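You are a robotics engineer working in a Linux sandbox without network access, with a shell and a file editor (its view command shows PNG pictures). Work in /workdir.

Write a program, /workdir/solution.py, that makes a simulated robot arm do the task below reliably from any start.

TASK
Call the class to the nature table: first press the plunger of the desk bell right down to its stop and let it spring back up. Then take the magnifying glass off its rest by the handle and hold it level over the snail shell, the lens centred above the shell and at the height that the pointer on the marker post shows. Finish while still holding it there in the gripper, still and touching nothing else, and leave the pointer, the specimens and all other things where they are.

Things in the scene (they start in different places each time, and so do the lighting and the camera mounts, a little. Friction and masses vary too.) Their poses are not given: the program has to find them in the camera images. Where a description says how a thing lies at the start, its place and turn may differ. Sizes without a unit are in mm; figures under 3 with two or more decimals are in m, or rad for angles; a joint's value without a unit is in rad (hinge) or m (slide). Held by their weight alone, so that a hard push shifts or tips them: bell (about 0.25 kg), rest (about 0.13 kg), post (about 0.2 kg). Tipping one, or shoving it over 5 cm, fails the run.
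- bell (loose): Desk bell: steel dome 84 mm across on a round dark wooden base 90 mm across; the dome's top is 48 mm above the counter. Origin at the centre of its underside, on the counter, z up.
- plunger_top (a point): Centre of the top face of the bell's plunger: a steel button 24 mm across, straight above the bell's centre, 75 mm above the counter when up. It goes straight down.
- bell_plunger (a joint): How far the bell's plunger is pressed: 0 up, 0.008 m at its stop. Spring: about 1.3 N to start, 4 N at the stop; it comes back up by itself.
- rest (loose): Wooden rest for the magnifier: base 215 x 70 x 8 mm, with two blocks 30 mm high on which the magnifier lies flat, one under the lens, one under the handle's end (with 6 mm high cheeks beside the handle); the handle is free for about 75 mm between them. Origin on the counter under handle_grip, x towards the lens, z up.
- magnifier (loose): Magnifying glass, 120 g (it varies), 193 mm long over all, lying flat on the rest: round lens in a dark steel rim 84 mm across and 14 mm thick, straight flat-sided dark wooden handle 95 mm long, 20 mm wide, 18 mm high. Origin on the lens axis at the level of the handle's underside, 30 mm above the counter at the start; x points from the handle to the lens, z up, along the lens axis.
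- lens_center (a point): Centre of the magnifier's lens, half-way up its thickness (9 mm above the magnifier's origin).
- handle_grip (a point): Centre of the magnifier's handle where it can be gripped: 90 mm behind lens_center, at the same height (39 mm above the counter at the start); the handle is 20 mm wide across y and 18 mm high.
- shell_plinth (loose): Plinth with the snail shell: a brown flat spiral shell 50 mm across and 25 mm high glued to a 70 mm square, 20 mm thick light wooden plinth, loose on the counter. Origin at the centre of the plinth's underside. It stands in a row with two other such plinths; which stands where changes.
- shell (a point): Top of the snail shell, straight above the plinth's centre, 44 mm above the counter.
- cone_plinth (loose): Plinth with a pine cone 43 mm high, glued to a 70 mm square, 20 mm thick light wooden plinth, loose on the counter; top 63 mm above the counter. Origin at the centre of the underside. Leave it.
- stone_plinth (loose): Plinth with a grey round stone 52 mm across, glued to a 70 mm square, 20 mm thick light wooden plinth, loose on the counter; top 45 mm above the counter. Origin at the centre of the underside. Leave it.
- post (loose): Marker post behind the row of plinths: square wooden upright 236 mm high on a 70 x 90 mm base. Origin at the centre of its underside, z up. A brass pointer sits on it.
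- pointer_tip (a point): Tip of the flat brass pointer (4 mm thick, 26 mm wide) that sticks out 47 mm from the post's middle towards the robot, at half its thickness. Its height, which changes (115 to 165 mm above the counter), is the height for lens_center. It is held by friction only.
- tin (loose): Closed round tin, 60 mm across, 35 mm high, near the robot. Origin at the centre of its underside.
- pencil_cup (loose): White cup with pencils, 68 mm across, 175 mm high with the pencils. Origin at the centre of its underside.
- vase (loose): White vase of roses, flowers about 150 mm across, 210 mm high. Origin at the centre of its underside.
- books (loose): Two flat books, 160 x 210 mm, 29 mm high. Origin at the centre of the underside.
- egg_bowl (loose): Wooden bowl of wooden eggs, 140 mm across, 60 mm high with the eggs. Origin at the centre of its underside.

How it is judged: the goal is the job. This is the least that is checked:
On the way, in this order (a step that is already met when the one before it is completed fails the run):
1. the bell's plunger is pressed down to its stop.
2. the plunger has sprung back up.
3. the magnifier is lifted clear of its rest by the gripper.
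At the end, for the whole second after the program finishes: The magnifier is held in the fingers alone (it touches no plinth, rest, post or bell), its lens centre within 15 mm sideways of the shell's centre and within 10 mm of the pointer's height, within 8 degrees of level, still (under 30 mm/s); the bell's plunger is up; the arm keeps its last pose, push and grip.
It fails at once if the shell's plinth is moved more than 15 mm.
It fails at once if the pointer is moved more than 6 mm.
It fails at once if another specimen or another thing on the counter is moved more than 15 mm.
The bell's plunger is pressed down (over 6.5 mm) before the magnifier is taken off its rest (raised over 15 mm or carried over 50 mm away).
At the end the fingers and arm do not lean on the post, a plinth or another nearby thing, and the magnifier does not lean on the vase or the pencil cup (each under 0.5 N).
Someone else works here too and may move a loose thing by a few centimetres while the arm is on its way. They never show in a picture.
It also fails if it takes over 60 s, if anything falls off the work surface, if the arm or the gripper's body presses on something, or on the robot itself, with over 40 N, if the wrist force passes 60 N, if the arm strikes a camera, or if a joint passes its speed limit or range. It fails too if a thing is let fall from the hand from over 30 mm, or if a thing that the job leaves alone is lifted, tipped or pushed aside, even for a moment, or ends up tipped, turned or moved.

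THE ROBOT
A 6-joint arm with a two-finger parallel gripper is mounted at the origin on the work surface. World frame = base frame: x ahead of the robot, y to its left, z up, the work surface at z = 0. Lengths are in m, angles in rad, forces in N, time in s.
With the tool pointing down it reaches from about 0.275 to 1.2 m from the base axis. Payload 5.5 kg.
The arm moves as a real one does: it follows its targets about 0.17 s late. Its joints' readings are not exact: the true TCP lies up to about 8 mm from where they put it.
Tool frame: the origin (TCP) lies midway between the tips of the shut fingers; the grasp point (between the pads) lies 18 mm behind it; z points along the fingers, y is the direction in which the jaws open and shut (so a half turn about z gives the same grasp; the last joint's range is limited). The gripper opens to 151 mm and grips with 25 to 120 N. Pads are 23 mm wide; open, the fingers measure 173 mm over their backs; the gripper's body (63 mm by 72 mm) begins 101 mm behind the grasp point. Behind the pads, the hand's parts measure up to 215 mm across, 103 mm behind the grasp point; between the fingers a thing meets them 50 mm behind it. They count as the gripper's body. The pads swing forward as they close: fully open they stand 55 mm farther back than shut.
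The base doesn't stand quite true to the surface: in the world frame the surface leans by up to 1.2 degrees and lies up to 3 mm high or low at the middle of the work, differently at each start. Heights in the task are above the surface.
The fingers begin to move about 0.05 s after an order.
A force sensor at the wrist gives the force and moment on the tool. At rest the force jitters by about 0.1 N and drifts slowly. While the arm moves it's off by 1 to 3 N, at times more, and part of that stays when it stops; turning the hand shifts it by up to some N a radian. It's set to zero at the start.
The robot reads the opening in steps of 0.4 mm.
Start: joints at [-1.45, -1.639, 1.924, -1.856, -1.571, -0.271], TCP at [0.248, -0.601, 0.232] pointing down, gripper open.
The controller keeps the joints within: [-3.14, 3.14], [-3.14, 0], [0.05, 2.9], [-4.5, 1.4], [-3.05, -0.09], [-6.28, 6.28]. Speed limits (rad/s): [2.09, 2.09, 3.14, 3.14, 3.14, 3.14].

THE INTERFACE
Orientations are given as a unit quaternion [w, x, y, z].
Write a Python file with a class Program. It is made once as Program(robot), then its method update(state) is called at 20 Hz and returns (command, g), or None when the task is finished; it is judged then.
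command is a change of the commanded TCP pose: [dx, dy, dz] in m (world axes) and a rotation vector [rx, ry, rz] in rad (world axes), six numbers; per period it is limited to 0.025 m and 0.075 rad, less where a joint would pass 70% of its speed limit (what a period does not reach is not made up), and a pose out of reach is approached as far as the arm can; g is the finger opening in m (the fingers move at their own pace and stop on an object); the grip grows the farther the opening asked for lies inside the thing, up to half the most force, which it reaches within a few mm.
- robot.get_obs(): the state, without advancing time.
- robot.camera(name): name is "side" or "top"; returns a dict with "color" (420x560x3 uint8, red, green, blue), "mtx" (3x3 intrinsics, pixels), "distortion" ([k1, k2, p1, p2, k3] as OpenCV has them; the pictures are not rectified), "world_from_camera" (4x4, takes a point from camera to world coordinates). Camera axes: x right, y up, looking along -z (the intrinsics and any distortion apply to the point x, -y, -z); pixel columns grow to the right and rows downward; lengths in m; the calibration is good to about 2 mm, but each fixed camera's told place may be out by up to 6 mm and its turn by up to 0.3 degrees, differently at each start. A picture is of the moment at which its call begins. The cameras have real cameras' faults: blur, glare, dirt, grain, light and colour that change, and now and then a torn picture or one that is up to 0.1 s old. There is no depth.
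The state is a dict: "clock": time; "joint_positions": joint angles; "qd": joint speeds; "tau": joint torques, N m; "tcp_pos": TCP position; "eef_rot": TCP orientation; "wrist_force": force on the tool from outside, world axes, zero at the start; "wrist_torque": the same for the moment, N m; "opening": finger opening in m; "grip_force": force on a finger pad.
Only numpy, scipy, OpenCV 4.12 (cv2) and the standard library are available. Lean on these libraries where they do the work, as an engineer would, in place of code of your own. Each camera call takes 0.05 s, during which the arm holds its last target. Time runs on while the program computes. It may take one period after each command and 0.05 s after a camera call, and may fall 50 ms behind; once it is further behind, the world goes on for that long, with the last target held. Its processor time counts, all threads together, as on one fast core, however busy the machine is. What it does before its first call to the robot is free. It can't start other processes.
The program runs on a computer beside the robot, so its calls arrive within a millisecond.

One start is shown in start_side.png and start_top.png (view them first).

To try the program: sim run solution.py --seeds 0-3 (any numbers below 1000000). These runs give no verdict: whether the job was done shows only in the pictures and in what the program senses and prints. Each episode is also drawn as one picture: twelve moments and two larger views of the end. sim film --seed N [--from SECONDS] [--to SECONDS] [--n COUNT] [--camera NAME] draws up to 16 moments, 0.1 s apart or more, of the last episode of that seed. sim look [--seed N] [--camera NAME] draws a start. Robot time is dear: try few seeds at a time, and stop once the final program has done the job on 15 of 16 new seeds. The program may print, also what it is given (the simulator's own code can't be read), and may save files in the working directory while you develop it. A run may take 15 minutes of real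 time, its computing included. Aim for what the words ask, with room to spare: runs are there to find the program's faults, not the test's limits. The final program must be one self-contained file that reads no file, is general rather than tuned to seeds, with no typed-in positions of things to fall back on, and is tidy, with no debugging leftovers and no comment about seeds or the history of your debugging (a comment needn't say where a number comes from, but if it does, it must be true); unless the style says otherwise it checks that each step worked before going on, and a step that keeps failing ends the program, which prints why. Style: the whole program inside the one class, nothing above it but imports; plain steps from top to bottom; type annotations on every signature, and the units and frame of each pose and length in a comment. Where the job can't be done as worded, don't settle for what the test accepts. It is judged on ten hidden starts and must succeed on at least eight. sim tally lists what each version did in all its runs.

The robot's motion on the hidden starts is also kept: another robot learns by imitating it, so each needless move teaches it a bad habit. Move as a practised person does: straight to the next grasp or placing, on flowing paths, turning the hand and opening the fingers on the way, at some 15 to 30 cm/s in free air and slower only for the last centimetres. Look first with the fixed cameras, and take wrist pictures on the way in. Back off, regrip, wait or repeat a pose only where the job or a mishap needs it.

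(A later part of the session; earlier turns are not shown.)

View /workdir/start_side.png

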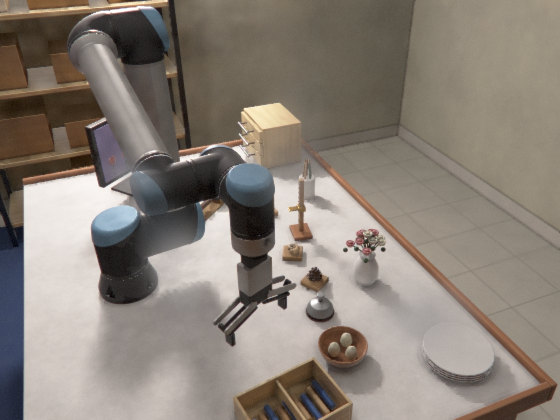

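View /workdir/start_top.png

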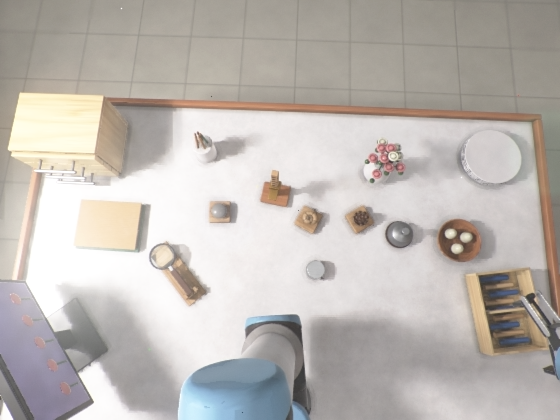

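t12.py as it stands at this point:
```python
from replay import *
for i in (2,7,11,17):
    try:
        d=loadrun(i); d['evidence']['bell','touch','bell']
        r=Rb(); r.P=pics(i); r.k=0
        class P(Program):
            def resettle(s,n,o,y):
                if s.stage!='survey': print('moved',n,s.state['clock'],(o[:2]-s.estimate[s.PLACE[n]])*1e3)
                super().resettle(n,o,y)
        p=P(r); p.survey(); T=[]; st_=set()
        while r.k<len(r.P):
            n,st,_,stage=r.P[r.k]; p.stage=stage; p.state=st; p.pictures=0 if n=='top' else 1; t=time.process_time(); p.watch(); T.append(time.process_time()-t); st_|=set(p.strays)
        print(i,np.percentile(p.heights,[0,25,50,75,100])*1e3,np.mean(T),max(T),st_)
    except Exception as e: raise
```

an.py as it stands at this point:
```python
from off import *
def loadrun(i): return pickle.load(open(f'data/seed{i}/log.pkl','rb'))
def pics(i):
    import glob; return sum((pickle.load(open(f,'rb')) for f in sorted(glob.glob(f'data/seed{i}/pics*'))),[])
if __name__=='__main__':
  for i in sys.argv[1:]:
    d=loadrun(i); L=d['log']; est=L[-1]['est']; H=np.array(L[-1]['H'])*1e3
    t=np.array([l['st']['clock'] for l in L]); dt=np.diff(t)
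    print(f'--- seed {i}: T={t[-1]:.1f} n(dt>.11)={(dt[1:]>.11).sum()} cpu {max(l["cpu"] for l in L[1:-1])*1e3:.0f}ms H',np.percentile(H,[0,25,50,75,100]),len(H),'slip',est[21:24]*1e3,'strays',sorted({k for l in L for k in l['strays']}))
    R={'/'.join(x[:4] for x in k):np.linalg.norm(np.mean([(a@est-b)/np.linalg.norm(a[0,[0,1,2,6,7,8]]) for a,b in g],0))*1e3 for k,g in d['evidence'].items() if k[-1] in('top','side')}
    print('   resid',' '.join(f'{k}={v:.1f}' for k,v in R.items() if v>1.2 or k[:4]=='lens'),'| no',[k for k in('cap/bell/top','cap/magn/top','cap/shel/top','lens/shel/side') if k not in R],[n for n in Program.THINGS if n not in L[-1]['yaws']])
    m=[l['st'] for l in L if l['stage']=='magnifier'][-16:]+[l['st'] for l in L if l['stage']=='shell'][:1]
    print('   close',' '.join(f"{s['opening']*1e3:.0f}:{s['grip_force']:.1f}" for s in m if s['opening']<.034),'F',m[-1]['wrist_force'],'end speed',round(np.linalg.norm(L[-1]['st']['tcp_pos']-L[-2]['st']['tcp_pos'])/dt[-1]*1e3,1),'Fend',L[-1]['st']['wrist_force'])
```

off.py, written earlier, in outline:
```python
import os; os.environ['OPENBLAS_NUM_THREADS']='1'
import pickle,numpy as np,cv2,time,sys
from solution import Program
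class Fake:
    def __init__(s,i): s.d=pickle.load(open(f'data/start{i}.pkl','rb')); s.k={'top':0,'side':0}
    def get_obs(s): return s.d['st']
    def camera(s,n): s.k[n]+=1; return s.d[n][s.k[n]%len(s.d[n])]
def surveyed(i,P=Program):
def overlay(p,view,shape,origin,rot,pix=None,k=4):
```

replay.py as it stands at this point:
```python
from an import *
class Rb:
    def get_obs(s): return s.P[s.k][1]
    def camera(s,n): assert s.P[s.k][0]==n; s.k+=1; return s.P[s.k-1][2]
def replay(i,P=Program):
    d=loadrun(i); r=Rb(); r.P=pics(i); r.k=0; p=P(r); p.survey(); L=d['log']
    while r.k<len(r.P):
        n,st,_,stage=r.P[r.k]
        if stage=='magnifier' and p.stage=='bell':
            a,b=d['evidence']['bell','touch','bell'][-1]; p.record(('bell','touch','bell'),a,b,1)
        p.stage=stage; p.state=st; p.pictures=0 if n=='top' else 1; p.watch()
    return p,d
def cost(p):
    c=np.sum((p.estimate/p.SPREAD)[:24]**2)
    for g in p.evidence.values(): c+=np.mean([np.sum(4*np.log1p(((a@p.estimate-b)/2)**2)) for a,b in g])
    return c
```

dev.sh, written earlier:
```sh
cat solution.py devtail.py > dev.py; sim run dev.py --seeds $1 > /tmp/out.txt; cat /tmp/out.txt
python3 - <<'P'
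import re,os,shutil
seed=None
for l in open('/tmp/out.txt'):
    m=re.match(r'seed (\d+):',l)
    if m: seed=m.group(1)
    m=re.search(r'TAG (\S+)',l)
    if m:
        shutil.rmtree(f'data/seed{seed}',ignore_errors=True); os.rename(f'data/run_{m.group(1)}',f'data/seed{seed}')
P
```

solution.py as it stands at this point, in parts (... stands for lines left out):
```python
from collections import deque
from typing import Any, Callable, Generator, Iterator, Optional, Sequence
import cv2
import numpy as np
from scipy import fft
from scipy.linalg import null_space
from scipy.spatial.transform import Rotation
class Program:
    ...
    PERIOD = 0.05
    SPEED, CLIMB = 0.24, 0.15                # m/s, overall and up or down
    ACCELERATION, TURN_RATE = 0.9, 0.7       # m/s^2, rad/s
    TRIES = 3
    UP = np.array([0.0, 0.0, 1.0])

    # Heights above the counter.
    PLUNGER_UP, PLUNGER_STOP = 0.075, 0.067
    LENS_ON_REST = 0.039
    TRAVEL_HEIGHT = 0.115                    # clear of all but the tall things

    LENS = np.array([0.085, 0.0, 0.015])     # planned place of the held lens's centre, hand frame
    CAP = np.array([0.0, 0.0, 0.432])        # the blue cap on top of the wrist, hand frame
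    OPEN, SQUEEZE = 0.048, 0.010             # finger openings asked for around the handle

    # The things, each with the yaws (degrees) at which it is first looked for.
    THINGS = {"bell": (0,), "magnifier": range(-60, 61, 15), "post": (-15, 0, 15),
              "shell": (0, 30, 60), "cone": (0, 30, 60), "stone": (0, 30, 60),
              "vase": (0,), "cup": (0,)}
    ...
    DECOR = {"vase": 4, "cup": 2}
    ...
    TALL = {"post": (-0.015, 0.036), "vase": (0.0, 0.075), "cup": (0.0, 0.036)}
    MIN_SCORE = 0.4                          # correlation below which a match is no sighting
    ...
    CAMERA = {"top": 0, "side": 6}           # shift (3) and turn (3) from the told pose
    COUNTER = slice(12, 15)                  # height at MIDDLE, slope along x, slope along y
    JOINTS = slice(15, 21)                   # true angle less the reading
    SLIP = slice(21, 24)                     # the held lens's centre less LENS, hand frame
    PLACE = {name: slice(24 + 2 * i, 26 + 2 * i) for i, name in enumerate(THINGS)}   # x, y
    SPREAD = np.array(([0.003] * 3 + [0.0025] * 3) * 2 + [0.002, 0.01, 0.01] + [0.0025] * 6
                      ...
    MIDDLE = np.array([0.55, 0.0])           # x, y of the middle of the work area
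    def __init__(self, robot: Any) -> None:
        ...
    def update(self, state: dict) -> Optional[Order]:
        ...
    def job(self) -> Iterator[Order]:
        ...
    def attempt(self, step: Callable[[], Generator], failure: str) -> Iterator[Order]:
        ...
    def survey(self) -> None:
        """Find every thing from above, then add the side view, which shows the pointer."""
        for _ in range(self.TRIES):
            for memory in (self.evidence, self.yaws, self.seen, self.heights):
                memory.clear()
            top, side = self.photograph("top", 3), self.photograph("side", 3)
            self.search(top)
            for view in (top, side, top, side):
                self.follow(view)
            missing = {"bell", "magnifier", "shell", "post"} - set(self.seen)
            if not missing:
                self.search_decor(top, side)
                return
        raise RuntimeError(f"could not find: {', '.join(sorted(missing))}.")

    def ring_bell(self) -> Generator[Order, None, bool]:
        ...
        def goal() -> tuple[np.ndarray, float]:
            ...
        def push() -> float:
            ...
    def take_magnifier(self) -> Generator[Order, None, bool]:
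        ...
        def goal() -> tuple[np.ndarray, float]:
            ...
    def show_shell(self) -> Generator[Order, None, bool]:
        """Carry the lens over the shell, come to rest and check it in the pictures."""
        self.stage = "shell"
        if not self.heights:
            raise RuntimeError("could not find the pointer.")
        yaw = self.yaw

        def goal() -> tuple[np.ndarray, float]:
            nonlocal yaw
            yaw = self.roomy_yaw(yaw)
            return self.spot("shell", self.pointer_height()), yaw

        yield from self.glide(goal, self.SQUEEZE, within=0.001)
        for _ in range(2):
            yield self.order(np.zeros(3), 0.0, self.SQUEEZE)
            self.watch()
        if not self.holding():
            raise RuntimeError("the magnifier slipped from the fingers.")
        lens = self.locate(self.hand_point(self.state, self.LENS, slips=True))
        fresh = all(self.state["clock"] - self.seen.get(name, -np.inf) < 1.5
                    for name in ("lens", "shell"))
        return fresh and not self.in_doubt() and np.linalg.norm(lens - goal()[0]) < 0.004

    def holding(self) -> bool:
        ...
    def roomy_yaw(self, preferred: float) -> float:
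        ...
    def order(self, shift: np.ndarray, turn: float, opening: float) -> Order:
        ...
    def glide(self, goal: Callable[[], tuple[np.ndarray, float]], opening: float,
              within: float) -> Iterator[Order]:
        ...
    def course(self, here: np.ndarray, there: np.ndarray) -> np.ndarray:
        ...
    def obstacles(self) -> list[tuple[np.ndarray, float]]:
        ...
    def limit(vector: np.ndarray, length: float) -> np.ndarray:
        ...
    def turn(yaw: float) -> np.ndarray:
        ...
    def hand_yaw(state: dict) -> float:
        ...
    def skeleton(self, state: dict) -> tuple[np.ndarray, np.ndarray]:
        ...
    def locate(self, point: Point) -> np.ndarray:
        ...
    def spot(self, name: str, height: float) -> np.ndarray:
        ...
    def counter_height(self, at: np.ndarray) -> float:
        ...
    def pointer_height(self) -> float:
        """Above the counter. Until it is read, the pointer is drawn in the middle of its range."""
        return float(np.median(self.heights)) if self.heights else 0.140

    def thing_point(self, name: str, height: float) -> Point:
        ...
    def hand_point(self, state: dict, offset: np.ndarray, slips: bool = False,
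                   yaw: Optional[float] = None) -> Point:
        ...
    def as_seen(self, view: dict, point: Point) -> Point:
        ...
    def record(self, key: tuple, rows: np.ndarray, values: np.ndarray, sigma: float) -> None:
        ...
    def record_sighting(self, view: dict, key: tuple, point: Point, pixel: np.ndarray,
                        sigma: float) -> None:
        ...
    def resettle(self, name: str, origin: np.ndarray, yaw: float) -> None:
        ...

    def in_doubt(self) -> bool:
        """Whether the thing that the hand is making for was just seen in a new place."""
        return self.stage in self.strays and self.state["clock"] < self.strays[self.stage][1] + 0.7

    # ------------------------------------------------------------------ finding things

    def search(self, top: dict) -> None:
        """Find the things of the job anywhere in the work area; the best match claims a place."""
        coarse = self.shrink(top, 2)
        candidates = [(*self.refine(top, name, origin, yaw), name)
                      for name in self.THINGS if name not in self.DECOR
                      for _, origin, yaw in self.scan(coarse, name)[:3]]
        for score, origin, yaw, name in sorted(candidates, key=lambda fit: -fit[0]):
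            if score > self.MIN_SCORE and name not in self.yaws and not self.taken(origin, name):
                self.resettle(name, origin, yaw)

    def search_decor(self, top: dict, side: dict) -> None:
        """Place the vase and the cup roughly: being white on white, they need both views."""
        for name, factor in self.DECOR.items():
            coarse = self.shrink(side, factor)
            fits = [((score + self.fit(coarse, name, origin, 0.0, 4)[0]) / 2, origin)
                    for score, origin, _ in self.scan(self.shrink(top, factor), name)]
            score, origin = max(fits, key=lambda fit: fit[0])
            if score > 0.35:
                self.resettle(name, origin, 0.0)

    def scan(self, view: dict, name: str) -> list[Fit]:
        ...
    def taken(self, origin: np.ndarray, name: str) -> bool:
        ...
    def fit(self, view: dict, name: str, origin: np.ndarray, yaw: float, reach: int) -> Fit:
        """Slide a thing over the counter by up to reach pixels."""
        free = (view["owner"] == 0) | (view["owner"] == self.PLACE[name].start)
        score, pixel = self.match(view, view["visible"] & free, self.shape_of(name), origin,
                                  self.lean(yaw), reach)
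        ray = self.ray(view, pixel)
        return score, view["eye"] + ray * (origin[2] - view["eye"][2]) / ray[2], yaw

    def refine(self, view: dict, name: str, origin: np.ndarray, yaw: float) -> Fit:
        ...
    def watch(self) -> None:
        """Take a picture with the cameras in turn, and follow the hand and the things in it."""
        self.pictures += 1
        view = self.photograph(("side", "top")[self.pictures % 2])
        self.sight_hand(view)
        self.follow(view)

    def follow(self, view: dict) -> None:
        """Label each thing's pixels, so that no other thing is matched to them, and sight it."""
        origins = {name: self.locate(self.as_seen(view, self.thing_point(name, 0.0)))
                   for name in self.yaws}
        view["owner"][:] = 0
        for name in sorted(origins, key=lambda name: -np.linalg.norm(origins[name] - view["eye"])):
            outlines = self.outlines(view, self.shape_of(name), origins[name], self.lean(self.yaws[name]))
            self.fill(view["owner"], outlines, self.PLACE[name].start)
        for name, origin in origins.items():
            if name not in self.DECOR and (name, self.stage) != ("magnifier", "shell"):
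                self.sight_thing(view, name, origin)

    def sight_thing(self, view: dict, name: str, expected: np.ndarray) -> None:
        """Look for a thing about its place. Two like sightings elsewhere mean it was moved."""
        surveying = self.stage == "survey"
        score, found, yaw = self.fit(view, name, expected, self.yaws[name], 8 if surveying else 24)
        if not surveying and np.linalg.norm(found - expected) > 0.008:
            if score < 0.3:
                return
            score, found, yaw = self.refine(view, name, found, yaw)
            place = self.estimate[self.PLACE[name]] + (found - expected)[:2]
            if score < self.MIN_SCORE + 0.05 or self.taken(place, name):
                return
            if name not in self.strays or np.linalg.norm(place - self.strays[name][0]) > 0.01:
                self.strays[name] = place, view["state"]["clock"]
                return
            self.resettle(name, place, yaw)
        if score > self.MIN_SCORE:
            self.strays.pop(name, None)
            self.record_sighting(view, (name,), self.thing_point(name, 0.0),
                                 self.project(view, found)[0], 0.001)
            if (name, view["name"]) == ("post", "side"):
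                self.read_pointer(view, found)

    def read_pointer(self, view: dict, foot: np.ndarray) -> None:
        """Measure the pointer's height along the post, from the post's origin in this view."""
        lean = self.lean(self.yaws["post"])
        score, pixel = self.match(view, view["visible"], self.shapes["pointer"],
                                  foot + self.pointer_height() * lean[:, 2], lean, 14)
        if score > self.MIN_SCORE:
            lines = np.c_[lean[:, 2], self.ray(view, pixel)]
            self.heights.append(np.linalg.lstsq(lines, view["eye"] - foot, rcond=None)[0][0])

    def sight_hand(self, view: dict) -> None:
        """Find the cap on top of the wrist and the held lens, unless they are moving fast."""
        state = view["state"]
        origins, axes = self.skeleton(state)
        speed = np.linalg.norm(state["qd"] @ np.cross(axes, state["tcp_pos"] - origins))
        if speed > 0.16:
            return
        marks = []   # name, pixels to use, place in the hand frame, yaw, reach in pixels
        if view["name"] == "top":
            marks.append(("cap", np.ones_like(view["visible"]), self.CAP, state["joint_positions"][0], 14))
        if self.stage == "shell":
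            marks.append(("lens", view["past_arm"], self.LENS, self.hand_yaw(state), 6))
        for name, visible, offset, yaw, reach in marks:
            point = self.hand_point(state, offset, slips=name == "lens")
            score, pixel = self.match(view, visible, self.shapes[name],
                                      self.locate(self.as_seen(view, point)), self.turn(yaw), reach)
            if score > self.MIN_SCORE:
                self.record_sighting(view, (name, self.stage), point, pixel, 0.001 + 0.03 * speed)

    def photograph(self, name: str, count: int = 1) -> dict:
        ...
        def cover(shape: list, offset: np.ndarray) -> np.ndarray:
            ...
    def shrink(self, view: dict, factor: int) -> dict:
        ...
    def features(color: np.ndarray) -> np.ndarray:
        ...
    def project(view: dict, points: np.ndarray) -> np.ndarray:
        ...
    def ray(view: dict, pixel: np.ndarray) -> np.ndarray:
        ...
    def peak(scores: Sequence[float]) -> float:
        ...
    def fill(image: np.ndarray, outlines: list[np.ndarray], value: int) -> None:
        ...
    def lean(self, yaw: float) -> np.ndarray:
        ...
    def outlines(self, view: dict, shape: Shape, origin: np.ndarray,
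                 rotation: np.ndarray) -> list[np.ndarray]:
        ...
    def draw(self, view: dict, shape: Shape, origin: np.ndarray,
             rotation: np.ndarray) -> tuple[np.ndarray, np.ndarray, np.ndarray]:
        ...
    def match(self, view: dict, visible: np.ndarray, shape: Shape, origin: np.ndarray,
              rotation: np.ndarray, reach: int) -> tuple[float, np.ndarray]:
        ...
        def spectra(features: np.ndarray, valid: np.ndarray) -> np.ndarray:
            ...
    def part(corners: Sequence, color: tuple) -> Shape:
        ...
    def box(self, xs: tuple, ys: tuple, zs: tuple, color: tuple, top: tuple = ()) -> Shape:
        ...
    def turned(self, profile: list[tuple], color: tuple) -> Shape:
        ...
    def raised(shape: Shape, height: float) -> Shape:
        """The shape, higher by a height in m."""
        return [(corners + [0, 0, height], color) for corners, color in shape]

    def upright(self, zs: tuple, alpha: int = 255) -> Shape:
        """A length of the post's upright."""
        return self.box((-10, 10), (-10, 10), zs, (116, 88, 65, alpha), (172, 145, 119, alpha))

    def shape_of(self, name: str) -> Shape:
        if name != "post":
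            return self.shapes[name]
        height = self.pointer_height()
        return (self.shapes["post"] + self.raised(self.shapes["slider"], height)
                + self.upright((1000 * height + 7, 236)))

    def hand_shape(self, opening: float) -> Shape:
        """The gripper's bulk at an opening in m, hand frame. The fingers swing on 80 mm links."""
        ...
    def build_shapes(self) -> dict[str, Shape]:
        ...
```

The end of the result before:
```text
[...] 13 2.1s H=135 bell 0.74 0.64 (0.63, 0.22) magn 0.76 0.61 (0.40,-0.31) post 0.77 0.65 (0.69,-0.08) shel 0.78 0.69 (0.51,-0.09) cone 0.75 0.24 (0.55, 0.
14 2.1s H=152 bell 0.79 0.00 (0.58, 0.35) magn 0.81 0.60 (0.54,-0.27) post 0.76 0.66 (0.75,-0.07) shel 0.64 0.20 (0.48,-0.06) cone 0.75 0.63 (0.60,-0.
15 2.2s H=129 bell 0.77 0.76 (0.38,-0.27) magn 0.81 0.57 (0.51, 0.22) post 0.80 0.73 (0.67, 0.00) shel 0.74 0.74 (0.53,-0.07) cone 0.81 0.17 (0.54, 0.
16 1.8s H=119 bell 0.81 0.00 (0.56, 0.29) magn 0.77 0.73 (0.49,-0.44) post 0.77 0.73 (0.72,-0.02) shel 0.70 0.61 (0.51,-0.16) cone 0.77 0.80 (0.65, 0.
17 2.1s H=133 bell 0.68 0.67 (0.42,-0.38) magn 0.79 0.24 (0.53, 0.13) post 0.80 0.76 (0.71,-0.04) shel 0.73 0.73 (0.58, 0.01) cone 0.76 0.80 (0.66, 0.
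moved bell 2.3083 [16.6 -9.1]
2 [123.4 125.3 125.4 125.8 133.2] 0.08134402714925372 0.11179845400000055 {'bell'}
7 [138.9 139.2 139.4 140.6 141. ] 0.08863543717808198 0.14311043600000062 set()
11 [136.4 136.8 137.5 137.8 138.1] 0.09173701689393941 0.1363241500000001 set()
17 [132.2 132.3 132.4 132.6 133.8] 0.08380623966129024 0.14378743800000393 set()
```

```bash
cd /workdir; python3 - <<'E'
s=open('solution.py').read()
s=s.replace('''    def shape_of(self, name: str) -> Shape:
        if name != "post":
            return self.shapes[name]
''','''    def shape_of(self, view: dict, name: str) -> Shape:
        """From the side the post is drawn bare, so that it is placed apart from its pointer."""
        if name != "post" or view["name"] == "side":
            return self.shapes[name]
''').replace('self.shape_of(name)','self.shape_of(view, name)')
s=s.replace('''            outlines = self.outlines(view, self.shape_of(view, name), origins[name], self.lean(self.yaws[name]))
''','''            outlines = self.outlines(view, self.shape_of(view, name), origins[name],
                                     self.lean(self.yaws[name]))
''')
open('solution.py','w').write(s)
E
python3 off.py 0 18 | awk '{printf "%s %s %s | ", $1,$3,$0}' | grep -oE "H=[0-9]+|post [0-9.]+ [0-9.]+" | paste - - | tr '\n' ';' ; echo; python3 t12.py
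cat > checktail.py <<'E'


_Dev=Program
class Program(_Dev):
    def job(s):
        yield from super().job()
        lens=lambda: s.locate(s.hand_point(s.state,s.LENS,slips=True))
        H=s.pointer_height(); u=s.turn(s.yaws['post'])[:,0]; Z=s.UP
        def go(p,v):
            d=p-lens(); n=int(np.linalg.norm(d)/v/.05)+1
            for _ in range(n): yield s.order(d/n,0,s.SQUEEZE)
            for _ in range(8): yield s.order(np.zeros(3),0,s.SQUEEZE)
        p=s.spot('post',H)
        yield from go(np.r_[p[0]-.14,lens()[1],lens()[2]+.03],.15)
        yield from go(p-.13*u+.03*Z,.2)
        yield from go(p-.078*u+.018*Z,.1)
        t0=s.state['wrist_torque'].copy(); f0=s.state['wrist_force'][2]
        for _ in range(90):
            yield s.order(-.0003*Z,0,s.SQUEEZE)
            if s.state['wrist_force'][2]-f0>1.2: break
        print('CHECK contact with lens centre',round(1e3*(lens()[2]-p[2]),1),'mm above the pointer (9 expected)',s.state['wrist_force'][2]-f0)
E
sed 's/cat solution.py devtail.py/cat solution.py devtail.py checktail.py/' dev.sh > check.sh; bash check.sh 0,4,5,13; python3 an.py 0 4 5 13
```

```text
H=150	H=150;post 0.80 0.65	H=143;H=143	post 0.80 0.62;H=125	H=125;post 0.82 0.70	H=131;H=131	post 0.75 0.65;H=141	H=141;post 0.79 0.58	H=148;H=148	post 0.77 0.60;H=145	H=145;post 0.77 0.65	H=140;H=140	post 0.83 0.65;H=145	H=145;post 0.82 0.72	H=134;H=134	post 0.78 0.61;H=123	H=123;post 0.83 0.69	H=136;H=136	post 0.78 0.65;H=149	H=149;post 0.72 0.64	H=127;H=127	post 0.81 0.65;H=153	H=153;post 0.76 0.57	H=127;H=127	post 0.80 0.66;H=119	H=119;post 0.77 0.70	H=132;H=132	post 0.80 0.67;
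moved bell 2.3083 [16.7 -9.1]
2 [123.  124.8 124.9 124.9 125.7] 0.05621162659701496 0.09113744399999923 {'bell'}
7 [138.6 139.3 139.5 141.  141.3] 0.08238286723287663 0.11607431000000012 set()
11 [135.2 136.2 137.1 137.7 138.4] 0.06966500922727249 0.12008487599999995 set()
17 [131.4 132.3 132.3 132.4 132.6] 0.06663322685483876 0.1143800689999992 set()
seed 0: ran (16.47 s, 0.57 s of it while the program computed)
  peaks (forces smoothed over 0.04 s; joint_speed as a share of its limit): {'wrist_N': 11.03, 'joint_speed': 0.27}
  printed:
    bell 0.0; magnifier 4.97; shell 8.77; Holding the lens over the shell, 149 mm up.
    CHECK contact with lens centre 12.9 mm above the pointer (9 expected) 1.2514193789880501
    TAG 333189
seed 4: ran (19.93 s, 0.43 s of it while the program computed)
  peaks (forces smoothed over 0.04 s; joint_speed as a share of its limit): {'wrist_N': 12.72, 'joint_speed': 0.26}
  printed:
    bell 0.0; magnifier 4.33; shell 9.18; Holding the lens over the shell, 141 mm up.
    CHECK contact with lens centre 10.6 mm above the pointer (9 expected) 1.657616183282983
    TAG 331149
seed 5: ran (19.33 s, 0.48 s of it while the program computed)
  peaks (forces smoothed over 0.04 s; joint_speed as a share of its limit): {'wrist_N': 10.41, 'joint_speed': 0.3}
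  printed:
    bell 0.0; magnifier 7.13; shell 11.28; Holding the lens over the shell, 148 mm up.
    CHECK contact with lens centre 12.5 mm above the pointer (9 expected) 1.980051770419935
    TAG 325670
seed 13: ran (17.88 s, 0.53 s of it while the program computed)
  peaks (forces smoothed over 0.04 s; joint_speed as a share of its limit): {'wrist_N': 11.95, 'joint_speed': 0.31}; upsets: ['bell was moved 32 mm at 3.9 s']
  printed:
    bell 0.0; MOVED bell t=4.38 stage bell by [-17. -25.] 0 tcp dist 0.093
    magnifier 6.53; shell 10.53; Holding the lens over the shell, 127 mm up.
    CHECK contact with lens centre 9.7 mm above the pointer (9 expected) 1.529571933737667
    TAG 364235
seed 0 drawn, picture: /workdir/pics/film_28_0.png
seed 4 drawn, picture: /workdir/pics/film_28_4.png
seed 5 drawn, picture: /workdir/pics/film_28_5.png
seed 13 drawn, picture: /workdir/pics/film_28_13.png
4 run
--- seed 0: T=15.2 n(dt>.11)=0 cpu 124ms H [106.1 149.3 149.4 149.5 151. ] 26 slip [-0.   0.  -0.1] strays []
   resid cap/magn/top=1.7 lens/shel/top=0.6 lens/shel/side=0.4 | no [] []
   close 31:0.0 27:0.0 23:0.0 19:19.7 17:59.6 F [-0.4  0.5  6.4] end speed 5.1 Fend [-1.   0.2  0.2]
--- seed 4: T=18.6 n(dt>.11)=0 cpu 212ms H [140.8 141.  141.  141.3 141.7] 19 slip [ 0.2 -0.1 -0.4] strays []
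   resid cap/bell/top=1.7 lens/shel/top=1.4 lens/shel/side=0.1 | no [] []
   close 31:0.0 27:0.0 23:0.0 19:19.6 17:59.7 F [-0.3  0.3  6.8] end speed 5.2 Fend [-0.  -0.1  0.9]
--- seed 5: T=18.0 n(dt>.11)=0 cpu 130ms H [147.3 147.5 147.9 148.2 148.8] 21 slip [ 0.3  0.  -0.5] strays []
   resid cap/shel/top=2.5 lens/shel/top=1.0 lens/shel/side=0.7 | no [] []
   close 31:0.0 27:0.0 23:0.0 19:19.5 17:59.9 F [-0.8 -0.1  6.7] end speed 5.1 Fend [-0.3 -0.1  0.9]
--- seed 13: T=16.6 n(dt>.11)=0 cpu 212ms H [127.2 127.3 127.4 127.4 127.6] 31 slip [ 0.5  0.1 -0.7] strays ['bell', 'cone']
   resid cap/bell/top=1.4 lens/shel/top=2.9 lens/shel/side=0.9 | no [] []
   close 31:0.0 27:0.0 23:0.0 19:19.5 17:59.6 F [-0.3  0.1  7.2] end speed 5.3 Fend [ 0.1 -0.3  0.1]
```

```bash
cd /workdir; python3 - <<'E'
s=open('solution.py').read()
s=s.replace('''            return self.spot("shell", self.pointer_height()), yaw
''','''            return self.spot("shell", self.pointer_height() + self.HEIGHT_TRIM), yaw
''').replace('''    TRAVEL_HEIGHT = 0.115                    # clear of all but the tall things
''','''    TRAVEL_HEIGHT = 0.115                    # clear of all but the tall things
    HEIGHT_TRIM = 0.002                      # by sight the lens ends this low, as measured by touch
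''')
open('solution.py','w').write(s)
E
cat > faketail.py <<'E'


_Dev=Program
class Program(_Dev):
    done=set()
    def update(s,st):
        if s.stage in('magnifier','shell') and s.stage not in s.done:
            n=s.stage; p=s.estimate[s.PLACE[n]].copy(); lens=s.target[:2]+.085*np.array([np.cos(s.yaw),np.sin(s.yaw)])
            if np.linalg.norm(lens-p)<.09:
                s.done=s.done|{n}; a=p[0]*1e4; off=.035*np.array([np.cos(a),np.sin(a)])
                print('FAKE',n,round(st['clock'],2),(off*1e3).round()); _Base.resettle(s,n,p+off,s.yaws[n]+.15)
        return super().update(st)
E
sed 's/cat solution.py devtail.py/cat solution.py devtail.py faketail.py/' dev.sh > fake.sh; bash fake.sh 3,9,10,16; python3 an.py 3 9 10 16
```

```text
seed 3: ran (15.76 s, 0.46 s of it while the program computed)
  peaks (forces smoothed over 0.04 s; joint_speed as a share of its limit): {'wrist_N': 13.54, 'joint_speed': 0.32}; upsets: ['bell was moved 25 mm at 4.2 s']
  printed:
    bell 0.0; MOVED bell t=4.66 stage bell by [-12.  23.] 0 tcp dist 0.175
    magnifier 7.31; FAKE magnifier 10.06 [-19.  29.]
    MOVED magnifier t=10.36 stage magnifier by [ 19. -28.] -8 tcp dist 0.081
    shell 12.06; FAKE shell 13.11 [-26. -23.]
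    MOVED shell t=13.31 stage shell by [26. 24.] -8 tcp dist 0.124
    Holding the lens over the shell, 133 mm up.
    TAG 314733
seed 9: ran (14.72 s, 0.87 s of it while the program computed)
  peaks (forces smoothed over 0.04 s; joint_speed as a share of its limit): {'wrist_N': 13.87, 'joint_speed': 0.3}; upsets: ['bell was moved 22 mm at 4.9 s']
  printed:
    bell 0.0; MOVED bell t=5.07 stage bell by [-19. -11.] 0 tcp dist 0.076
    magnifier 7.37; FAKE magnifier 9.27 [20. 29.]
    MOVED magnifier t=9.47 stage magnifier by [-19. -28.] -9 tcp dist 0.08
    shell 11.17; FAKE shell 12.17 [34. 10.]
    MOVED shell t=12.27 stage shell by [-33.  -9.] -11 tcp dist 0.173
    Holding the lens over the shell, 134 mm up.
    TAG 342588
seed 10: ran (12.02 s, 0.57 s of it while the program computed)
  peaks (forces smoothed over 0.04 s; joint_speed as a share of its limit): {'wrist_N': 14.15, 'joint_speed': 0.27}
  printed:
    bell 0.0; magnifier 4.52; FAKE magnifier 7.02 [-12. -33.]
    MOVED magnifier t=7.32 stage magnifier by [12. 35.] -9 tcp dist 0.093
    shell 9.12; FAKE shell 9.77 [ -7. -34.]
    MOVED shell t=9.87 stage shell by [ 8. 37.] -11 tcp dist 0.135
    Holding the lens over the shell, 122 mm up.
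    TAG 369310
seed 16: ran (15.28 s, 0.78 s of it while the program computed)
  peaks (forces smoothed over 0.04 s; joint_speed as a share of its limit): {'wrist_N': 13.38, 'joint_speed': 0.3}; upsets: ['bell was moved 20 mm at 4.3 s']
  printed:
    bell 0.0; MOVED bell t=4.68 stage bell by [19. -1.] 0 tcp dist 0.144
    magnifier 7.08; FAKE magnifier 9.83 [-34.  -9.]
    MOVED magnifier t=10.03 stage magnifier by [35. 11.] -8 tcp dist 0.128
    shell 11.78; FAKE shell 13.03 [ 0. 35.]
    MOVED shell t=13.13 stage shell by [ -1. -35.] -9 tcp dist 0.097
    Holding the lens over the shell, 119 mm up.
    TAG 330022
seed 3 drawn, picture: /workdir/pics/film_32_3.png
seed 9 drawn, picture: /workdir/pics/film_32_9.png
seed 10 drawn, picture: /workdir/pics/film_32_10.png
seed 16 drawn, picture: /workdir/pics/film_32_16.png
4 run
--- seed 3: T=14.4 n(dt>.11)=0 cpu 111ms H [130.9 132.6 132.7 132.9 133.7] 28 slip [-0.  -0.1 -1. ] strays ['bell', 'magnifier', 'shell']
   resid lens/shel/top=0.3 shel/top=1.4 shel/side=1.2 lens/shel/side=0.3 | no [] []
   close 31:0.0 27:0.0 23:0.0 19:17.4 17:60.0 F [-1.   0.1  7.6] end speed 4.3 Fend [-0.2 -0.2 -1.4]
--- seed 9: T=13.4 n(dt>.11)=0 cpu 109ms H [133.9 134.1 134.2 134.2 134.3] 32 slip [-0.3  0.  -1.6] strays ['bell', 'magnifier', 'shell']
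   resid cap/bell/top=1.5 cap/magn/top=1.4 lens/shel/top=2.9 lens/shel/side=0.1 | no [] []
   close 31:0.0 27:0.0 23:0.0 19:20.6 18:59.4 F [-1.7  1.2  8.4] end speed 4.9 Fend [-0.6  0.2 -1.2]
--- seed 10: T=10.7 n(dt>.11)=0 cpu 97ms H [121.6 121.9 122.  122.1 123.4] 29 slip [ 0.  -0.   0.2] strays ['magnifier', 'shell']
   resid cap/bell/top=1.4 lens/shel/side=0.1 lens/shel/top=0.8 | no [] []
   close 31:0.0 27:0.0 23:0.0 19:19.6 17:59.8 F [-0.5 -0.2  6.3] end speed 11.3 Fend [-0.3 -0.4 -1.5]
--- seed 16: T=13.9 n(dt>.11)=1 cpu 174ms H [118.3 118.6 118.8 119.  119.2] 33 slip [0. 0. 0.] strays ['bell', 'magnifier', 'shell']
   resid cap/shel/top=1.2 lens/shel/top=0.5 lens/shel/side=0.1 | no [] []
   close 31:0.0 27:0.0 23:0.0 19:19.7 17:59.7 F [0.1 0.5 6.3] end speed 12.0 Fend [ 0.2 -0.  -1.3]
```

```bash
cd /workdir; sed -i 's/        for _ in range(2):/        for _ in range(3):/' solution.py; cat > t13.py <<'E'
from off import *
from scipy.spatial.transform import Rotation as Ro
import multiprocessing as mp
st0=pickle.load(open('data/start0.pkl','rb'))['st']
def seg(p,a,b): t=np.clip((p-a)@(b-a)/((b-a)@(b-a)),0,1); return np.linalg.norm(p-a-t*(b-a))
def one(seed):
    g=np.random.default_rng(seed); U=g.uniform
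    while True:
        s=g.choice([-1,1]); P=dict(bell=[U(.36,.64),s*U(.2,.4)],magnifier=[U(.4,.67),-s*U(.12,.44)],post=[U(.65,.76),U(-.12,.26)],vase=[U(.69,.78),U(-.35,-.22)],cup=[U(.69,.8),U(.21,.35)],
          **{n:[U(.42,.71),U(-.24,.26)] for n in('shell','cone','stone')}); P={k:np.array(v) for k,v in P.items()}
        Y=dict({k:0. for k in P},magnifier=U(-.8,.6),post=U(-.3,.3)); u=np.array([np.cos(Y['magnifier']),np.sin(Y['magnifier'])])
        r=dict(bell=.05,post=.06,vase=.05,cup=.04,shell=.05,cone=.05,stone=.05); N=list(r)
        if all(np.linalg.norm(P[a]-P[b])>r[a]+r[b] for i,a in enumerate(N) for b in N[:i]) and all(seg(P[a],P['magnifier'],P['magnifier']-.14*u)>r[a]+.045 for a in N): break
    class Q(Program):
        def watch(s): s.state['clock']+=.05
    p=Q(None); [p.resettle(n,P[n],Y[n]) for n in P]; H=U(.115,.165); p.heights=[H]
    st=dict(st0,clock=0.); p.state=st; p.target=st['tcp_pos'].copy(); p.yaw=p.hand_yaw(st); pos=p.target.copy()
    pu=np.array([np.cos(Y['post']),np.sin(Y['post'])]); out={}; ratios=[]
    def run(stage,goal,w):
        nonlocal pos
        p.stage=stage; T=[p.target.copy()]; t0=st['clock']
        for c,_ in p.glide(goal,0,w):
            st['clock']+=.05; pos+=.3*(p.target-pos); T.append(p.target.copy()); h=pos[:2]; v=np.array([np.cos(p.yaw),np.sin(p.yaw)]); n=np.array([-v[1],v[0]])
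            def note(k,x): out[k]=min(out.get(k,9),x)
            tall=lambda q:dict(post=seg(q,P['post'],P['post']-.036*pu)-.017,cup=np.linalg.norm(q-P['cup'])-.034,vase=np.linalg.norm(q-P['vase'])-.043)
            for k,x in tall(h).items(): note('hand-'+k,x-.05)
            if stage=='shell':
                L=h+.085*v
                for k,x in tall(L).items(): note('lens-'+k,x-.042)
            for k,rr,top in(('cone',.026,.063),('stone',.05,.045),('bell',.014,.075)):
                if k==stage or (k=='bell' and stage=='magnifier'): continue
                if pos[2]<top+.005: note('tips-low',seg(P[k],h-.025*n,h+.025*n)-.014-rr)
                if stage=='shell' and pos[2]+.006<top+.005: note('mag-low',min(np.linalg.norm(L-P[k])-.042,seg(P[k],L,L-.15*v)-.01)-rr)
        T=np.array(T); out['-len '+stage]=-(np.linalg.norm(np.diff(T[:,:2],axis=0),axis=1).sum()-np.linalg.norm(T[-1,:2]-T[0,:2])); out['-time '+stage]=-(st['clock']-t0)/1e3
    try:
        run('bell',lambda:(p.spot('bell',.08),Y['magnifier']),.004)
        run('magnifier',lambda:(p.spot('magnifier',.039)-p.turn(Y['magnifier'])@p.LENS,Y['magnifier']),.001)
        y=p.roomy_yaw(p.yaw); out['-turn']=-abs(np.degrees(y-p.yaw))/1e3; run('shell',lambda:(p.spot('shell',H),y),.001)
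    except RuntimeError as e: print(seed,e)
    return out
with mp.Pool(4) as pool: R=pool.map(one,range(600))
for k in sorted({k for r in R for k in r}):
    v=np.array([r.get(k,9) for r in R])*1e3; print(f'{k:16s}',np.percentile(v,[0,1,5,25,50]),np.argsort(v)[:3])
E
python3 t13.py
```

```text
-len bell        [-9.4 -0.4 -0.  -0.  -0. ] [595 157  68]
-len magnifier   [-45.8 -25.8  -2.7  -0.   -0. ] [282  64 550]
-len shell       [-105.3  -71.6  -29.    -0.    -0. ] [133 211 297]
-time bell       [-5.2 -5.1 -5.  -4.7 -4.1] [595 437 179]
-time magnifier  [-5.  -4.8 -4.6 -4.2 -3.9] [282  99 539]
-time shell      [-3.9 -3.8 -3.5 -3.  -2.4] [ 92 397  98]
-turn            [-25.2  -1.2  -0.   -0.   -0. ] [500 576  97]
hand-cup         [  7.9  14.8  54.7 116.8 178.2] [407 517  19]
hand-post        [  8.7  24.8  27.9  77.7 112.3] [157 428  52]
hand-vase        [ 12.7  21.9  51.5 105.4 159.5] [556 282 485]
lens-cup         [ 10.1  20.8  39.4 117.8 190. ] [201 463 188]
lens-post        [ 12.4  21.   31.1  61.4 106.5] [119  31 105]
lens-vase        [  5.1  18.3  37.6  95.5 171.8] [268 500 229]
mag-low          [  3.1   9.2  35.5  98.2 165.3] [165 200 213]
tips-low         [  5.6  24.2  54.3 126.7 196. ] [140 552 368]
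```

```bash
cd /workdir; cp solution.py v2.py; python3 - <<'E'
s=open('solution.py').read()
a=s.index('    def search(');b=s.index('    def search_decor')
s=s[:a]+'''    def search(self, top: dict, least: float) -> None:
        """Look all over the work area for things not yet found; the best match claims a place."""
        self.label(top)
        coarse = self.shrink(top, 2)
        candidates = [(*self.refine(top, name, origin, yaw), name)
                      for name in self.THINGS if name not in {*self.DECOR, *self.yaws}
                      for _, origin, yaw in self.scan(coarse, name)[:3]]
        for score, origin, yaw, name in sorted(candidates, key=lambda fit: -fit[0]):
            if score > least and name not in self.yaws and not self.taken(origin, name):
                self.resettle(name, origin, yaw)

'''+s[b:]
s=s.replace('''            self.search(top)
''','''            self.search(top, 0.62)
            self.search(top, 0.33)               # for faint things, with the plain ones ruled out
''').replace('''"post"} - set(self.seen)''','''"post"} - set(self.yaws)''')
a=s.index('    def follow(');b=s.index('    def read_pointer')
s=s[:a]+'''    def label(self, view: dict) -> dict[str, np.ndarray]:
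        """Mark each thing's pixels, so that no other is matched to them. Returns their origins."""
        origins = {name: self.locate(self.as_seen(view, self.thing_point(name, 0.0)))
                   for name in self.yaws}
        view["owner"][:] = 0
        for name in sorted(origins, key=lambda name: -np.linalg.norm(origins[name] - view["eye"])):
            outlines = self.outlines(view, self.shape_of(view, name), origins[name],
                                     self.lean(self.yaws[name]))
            self.fill(view["owner"], outlines, self.PLACE[name].start)
        return origins

    def follow(self, view: dict) -> None:
        """Sight the things that stand on the counter, and read the pointer from the side."""
        for name, origin in self.label(view).items():
            if name not in self.DECOR and (name, self.stage) != ("magnifier", "shell"):
                origin = self.sight_thing(view, name, origin)
            if (name, view["name"]) == ("post", "side"):
                self.read_pointer(view, origin)

    def sight_thing(self, view: dict, name: str, expected: np.ndarray) -> np.ndarray:
        """Look for a thing about its expected origin, and return its origin in this view.

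        It takes two like sightings elsewhere to believe that the thing was moved.
        """
        surveying = self.stage == "survey"
        score, found, yaw = self.fit(view, name, expected, self.yaws[name], 8 if surveying else 24)
        if not surveying and score > 0.3 and np.linalg.norm(found - expected) > 0.008:
            score, found, yaw = self.refine(view, name, found, yaw)
            place = self.estimate[self.PLACE[name]] + (found - expected)[:2]
            if score < self.MIN_SCORE + 0.05 or self.taken(place, name):
                return expected
            if name not in self.strays or np.linalg.norm(place - self.strays[name][0]) > 0.01:
                self.strays[name] = place, view["state"]["clock"]
                return expected
            self.resettle(name, place, yaw)
        if score < self.MIN_SCORE:
            return expected
        self.strays.pop(name, None)
        self.record_sighting(view, (name,), self.thing_point(name, 0.0),
                             self.project(view, found)[0], 0.001)
        return found

'''+s[b:]
open('solution.py','w').write(s)
E
cat > t14.py <<'E'
from off import *
import multiprocessing as mp, v2
def one(i):
    p0=surveyed(i); g=np.random.default_rng(i); out=[]
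    for cam,n,al in (('top','shell',.72),('top','shell',.82),('top','bell',.8),('top','magnifier',.8),('top','post',.8),('side','post',.8)):
        f=Fake(i); v=p0.photograph(cam); c=p0.project(v,p0.spot(n,.02 if cam=='top' else .1))[0]+g.normal(0,6,2)
        yy,xx=np.mgrid[:420,:560]; a=(al*np.exp(-(np.hypot(xx-c[0],yy-c[1])/g.uniform(22,40))**3))[...,None]
        for s in f.d[cam]:
            im=s['color'].astype(float); fog=np.median(im[150:300,200:400],(0,1))*.92; noise=1.5*np.median(np.abs(im-cv2.blur(im,(3,3))))+.5
            s['color']=np.clip(im*(1-a)+a*fog+g.normal(0,noise,im.shape)*np.sqrt(1-(1-a)**2),0,255).astype(np.uint8)
        r=[]
        for P in (v2.Program,Program):
            p=P(f)
            try: p.survey(); e=max(np.linalg.norm(p.spot(k,0)-p0.spot(k,0)) for k in('bell','shell','magnifier','post')); e=max(e,abs(p.pointer_height()-p0.pointer_height()) if p.heights else .5)
            except RuntimeError: e=.999
            r.append(e*1e3)
        out.append(r)
    return out
with mp.Pool(4) as pool: R=np.array(pool.map(one,range(18)))
for k in range(6): print(k,'old',R[:,k,0].round().astype(int),'\n  new',R[:,k,1].round().astype(int))
E
python3 t14.py
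```

```text
0 old [  1   1   1   1   0   0   1   1 999   0   0   1   2 281   1   0 247   1] 
  new [1 1 1 1 0 0 1 1 1 0 0 1 2 0 1 0 1 1]
1 old [  1   1 999 274   0 999 999   1 999 999 202   1   1 281 999   1 247 248] 
  new [1 1 4 2 0 0 3 1 1 2 0 1 1 1 2 1 1 0]
2 old [  0   1 999   0   0   0 999   0   0   0   0   1   0 999   0   0   0 999] 
  new [  0   1   2   0   0   0   2   0   0   0   0   1   0 999   0   0   0 999]
3 old [1 0 0 0 1 1 5 0 1 1 1 0 0 1 0 0 0 0] 
  new [1 1 0 0 1 1 5 0 1 1 1 1 0 1 0 0 0 0]
4 old [  0   2   1   0   1   1   1   1   0   1   1   1   1 999   0   0   1   0] 
  new [0 1 1 0 1 1 1 1 0 0 1 1 1 3 0 0 1 1]
5 old [  1  36   1   1 500   0   2   1   1   1   0 500   1   1   1   1   0   1] 
  new [  1  36   0   0 500   0   2   1   1   1   0 500   1   1   0   0   1 500]
```

```bash
cd /workdir; cp solution.py v2.py; python3 - <<'E'
s=open('solution.py').read()
s=s.replace('''                origin = self.sight_thing(view, name, origin)
            if (name, view["name"]) == ("post", "side"):
                self.read_pointer(view, origin)
''','''                self.sight_thing(view, name, origin)
        if view["name"] == "side" and "post" in self.yaws:
            self.read_pointer(view)
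''').replace('''expected: np.ndarray) -> np.ndarray:
        """Look for a thing about its expected origin, and return its origin in this view.

        It takes two like sightings elsewhere to believe that the thing was moved.
        """
''','''expected: np.ndarray) -> None:
        """Look for a thing about its place. Two like sightings elsewhere mean it was moved."""
''').replace('''        if score < self.MIN_SCORE:
            return expected
        self.strays.pop(name, None)
        self.record_sighting(view, (name,), self.thing_point(name, 0.0),
                             self.project(view, found)[0], 0.001)
        return found
''','''        if score > self.MIN_SCORE:
            self.strays.pop(name, None)
            self.record_sighting(view, (name,), self.thing_point(name, 0.0),
                                 self.project(view, found)[0], 0.001)
''').replace('return expected','return')
a=s.index('    def read_pointer');b=s.index('    def sight_hand')
s=s[:a]+'''    def read_pointer(self, view: dict) -> None:
        """Measure the pointer's height along the post; a match off the post is no reading."""
        foot = self.locate(self.as_seen(view, self.thing_point("post", 0.0)))
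        lean = self.lean(self.yaws["post"])
        score, pixel = self.match(view, view["visible"], self.shapes["pointer"],
                                  foot + self.POINTER_MIDDLE * lean[:, 2], lean, 10)
        lines = np.c_[lean[:, 2], self.ray(view, pixel)]
        (height, _), (gap_squared,), *_ = np.linalg.lstsq(lines, view["eye"] - foot, rcond=None)
        if score > 0.3 and gap_squared < 0.005 ** 2 and abs(height - self.POINTER_MIDDLE) < 0.032:
            self.heights.append(height)

'''+s[b:]
s=s.replace('if self.heights else 0.140','if self.heights else self.POINTER_MIDDLE').replace('''    TRAVEL_HEIGHT = 0.115 ''','''    POINTER_MIDDLE = 0.140                   # the middle of the pointer's range
    TRAVEL_HEIGHT = 0.115 ''').replace("Until it is read, the pointer is drawn in the middle of its range.","Until it is read, the pointer is drawn at POINTER_MIDDLE.")
open('solution.py','w').write(s)
E
sed -i "s/for cam,n,al in (.*/for cam,n,al in (('side','post',.0),('side','post',.7),('side','post',.8),('side','post',.8),('side','post',.85),('top','post',.8)):/" t14.py; python3 t14.py
cat > t12.py <<'E'
from replay import *
import multiprocessing as mp
def f(i):
    d=loadrun(i); r=Rb(); r.P=pics(i); r.k=0; p=Program(r); p.survey()
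    while r.k<len(r.P):
        n,st,_,stage=r.P[r.k]; p.stage=stage; p.state=st; p.pictures=0 if n=='top' else 1; p.watch()
    return i,np.percentile(p.heights,[0,50,100])*1e3,len(p.heights),round(np.median(d['log'][-1]['H'])*1e3,1)
with mp.Pool(4) as pool: [print(x) for x in pool.map(f,(0,4,5,13,3,9,10,16))]
E
python3 t12.py
```

```text
0 old [0 0 0 1 0 1 0 1 0 0 1 0 0 0 0 1 0 1] 
  new [0 0 0 0 0 0 0 0 0 0 0 1 0 0 0 0 0 0]
1 old [  1  35   1   0 500   0   0   0   0   1   1   1   0   0   0   0   0   1] 
  new [ 1 36  1  0  1  0  0  1  0  1  0  0  1  0  0  1  0  0]
2 old [  1  36   0   0 500   0   1   1   1   1   1   2   0   0   1   1   0 500] 
  new [  1  36   0   1   1   0   2   1   1   0   1 500   1   0   1   1   0   1]
3 old [  0  35   1   0 500   1   3   0   1 500   2 500   1   2   1   0   0 500] 
  new [  0  35   1   0   1   1   1   1   1   0   0 500   1   1   0   1   0   0]
4 old [  0  36   1 500 500 500   3   0   1 500   2 500   0   1   0   0   1 500] 
  new [  0  36   1   0 500   1   1   0   0   1   0 500   1   0   0   1   1   0]
5 old [1 1 1 0 2 1 1 1 1 1 0 1 1 0 1 0 1 1] 
  new [1 1 1 0 2 1 1 1 1 0 0 1 1 0 1 0 1 1]
(0, array([109. , 149.5, 150.8]), 27, np.float64(149.4))
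(4, array([140.3, 140.8, 141.3]), 20, np.float64(141.0))
(5, array([147.8, 148.5, 149.3]), 21, np.float64(147.9))
(13, array([126.7, 126.9, 127. ]), 31, np.float64(127.4))
(3, array([132. , 133.5, 134.1]), 29, np.float64(132.7))
(9, array([133.2, 133.9, 134.1]), 32, np.float64(134.2))
(10, array([122.1, 122.3, 122.7]), 29, np.float64(122.0))
(16, array([118.2, 118.7, 118.9]), 33, np.float64(118.8))
```

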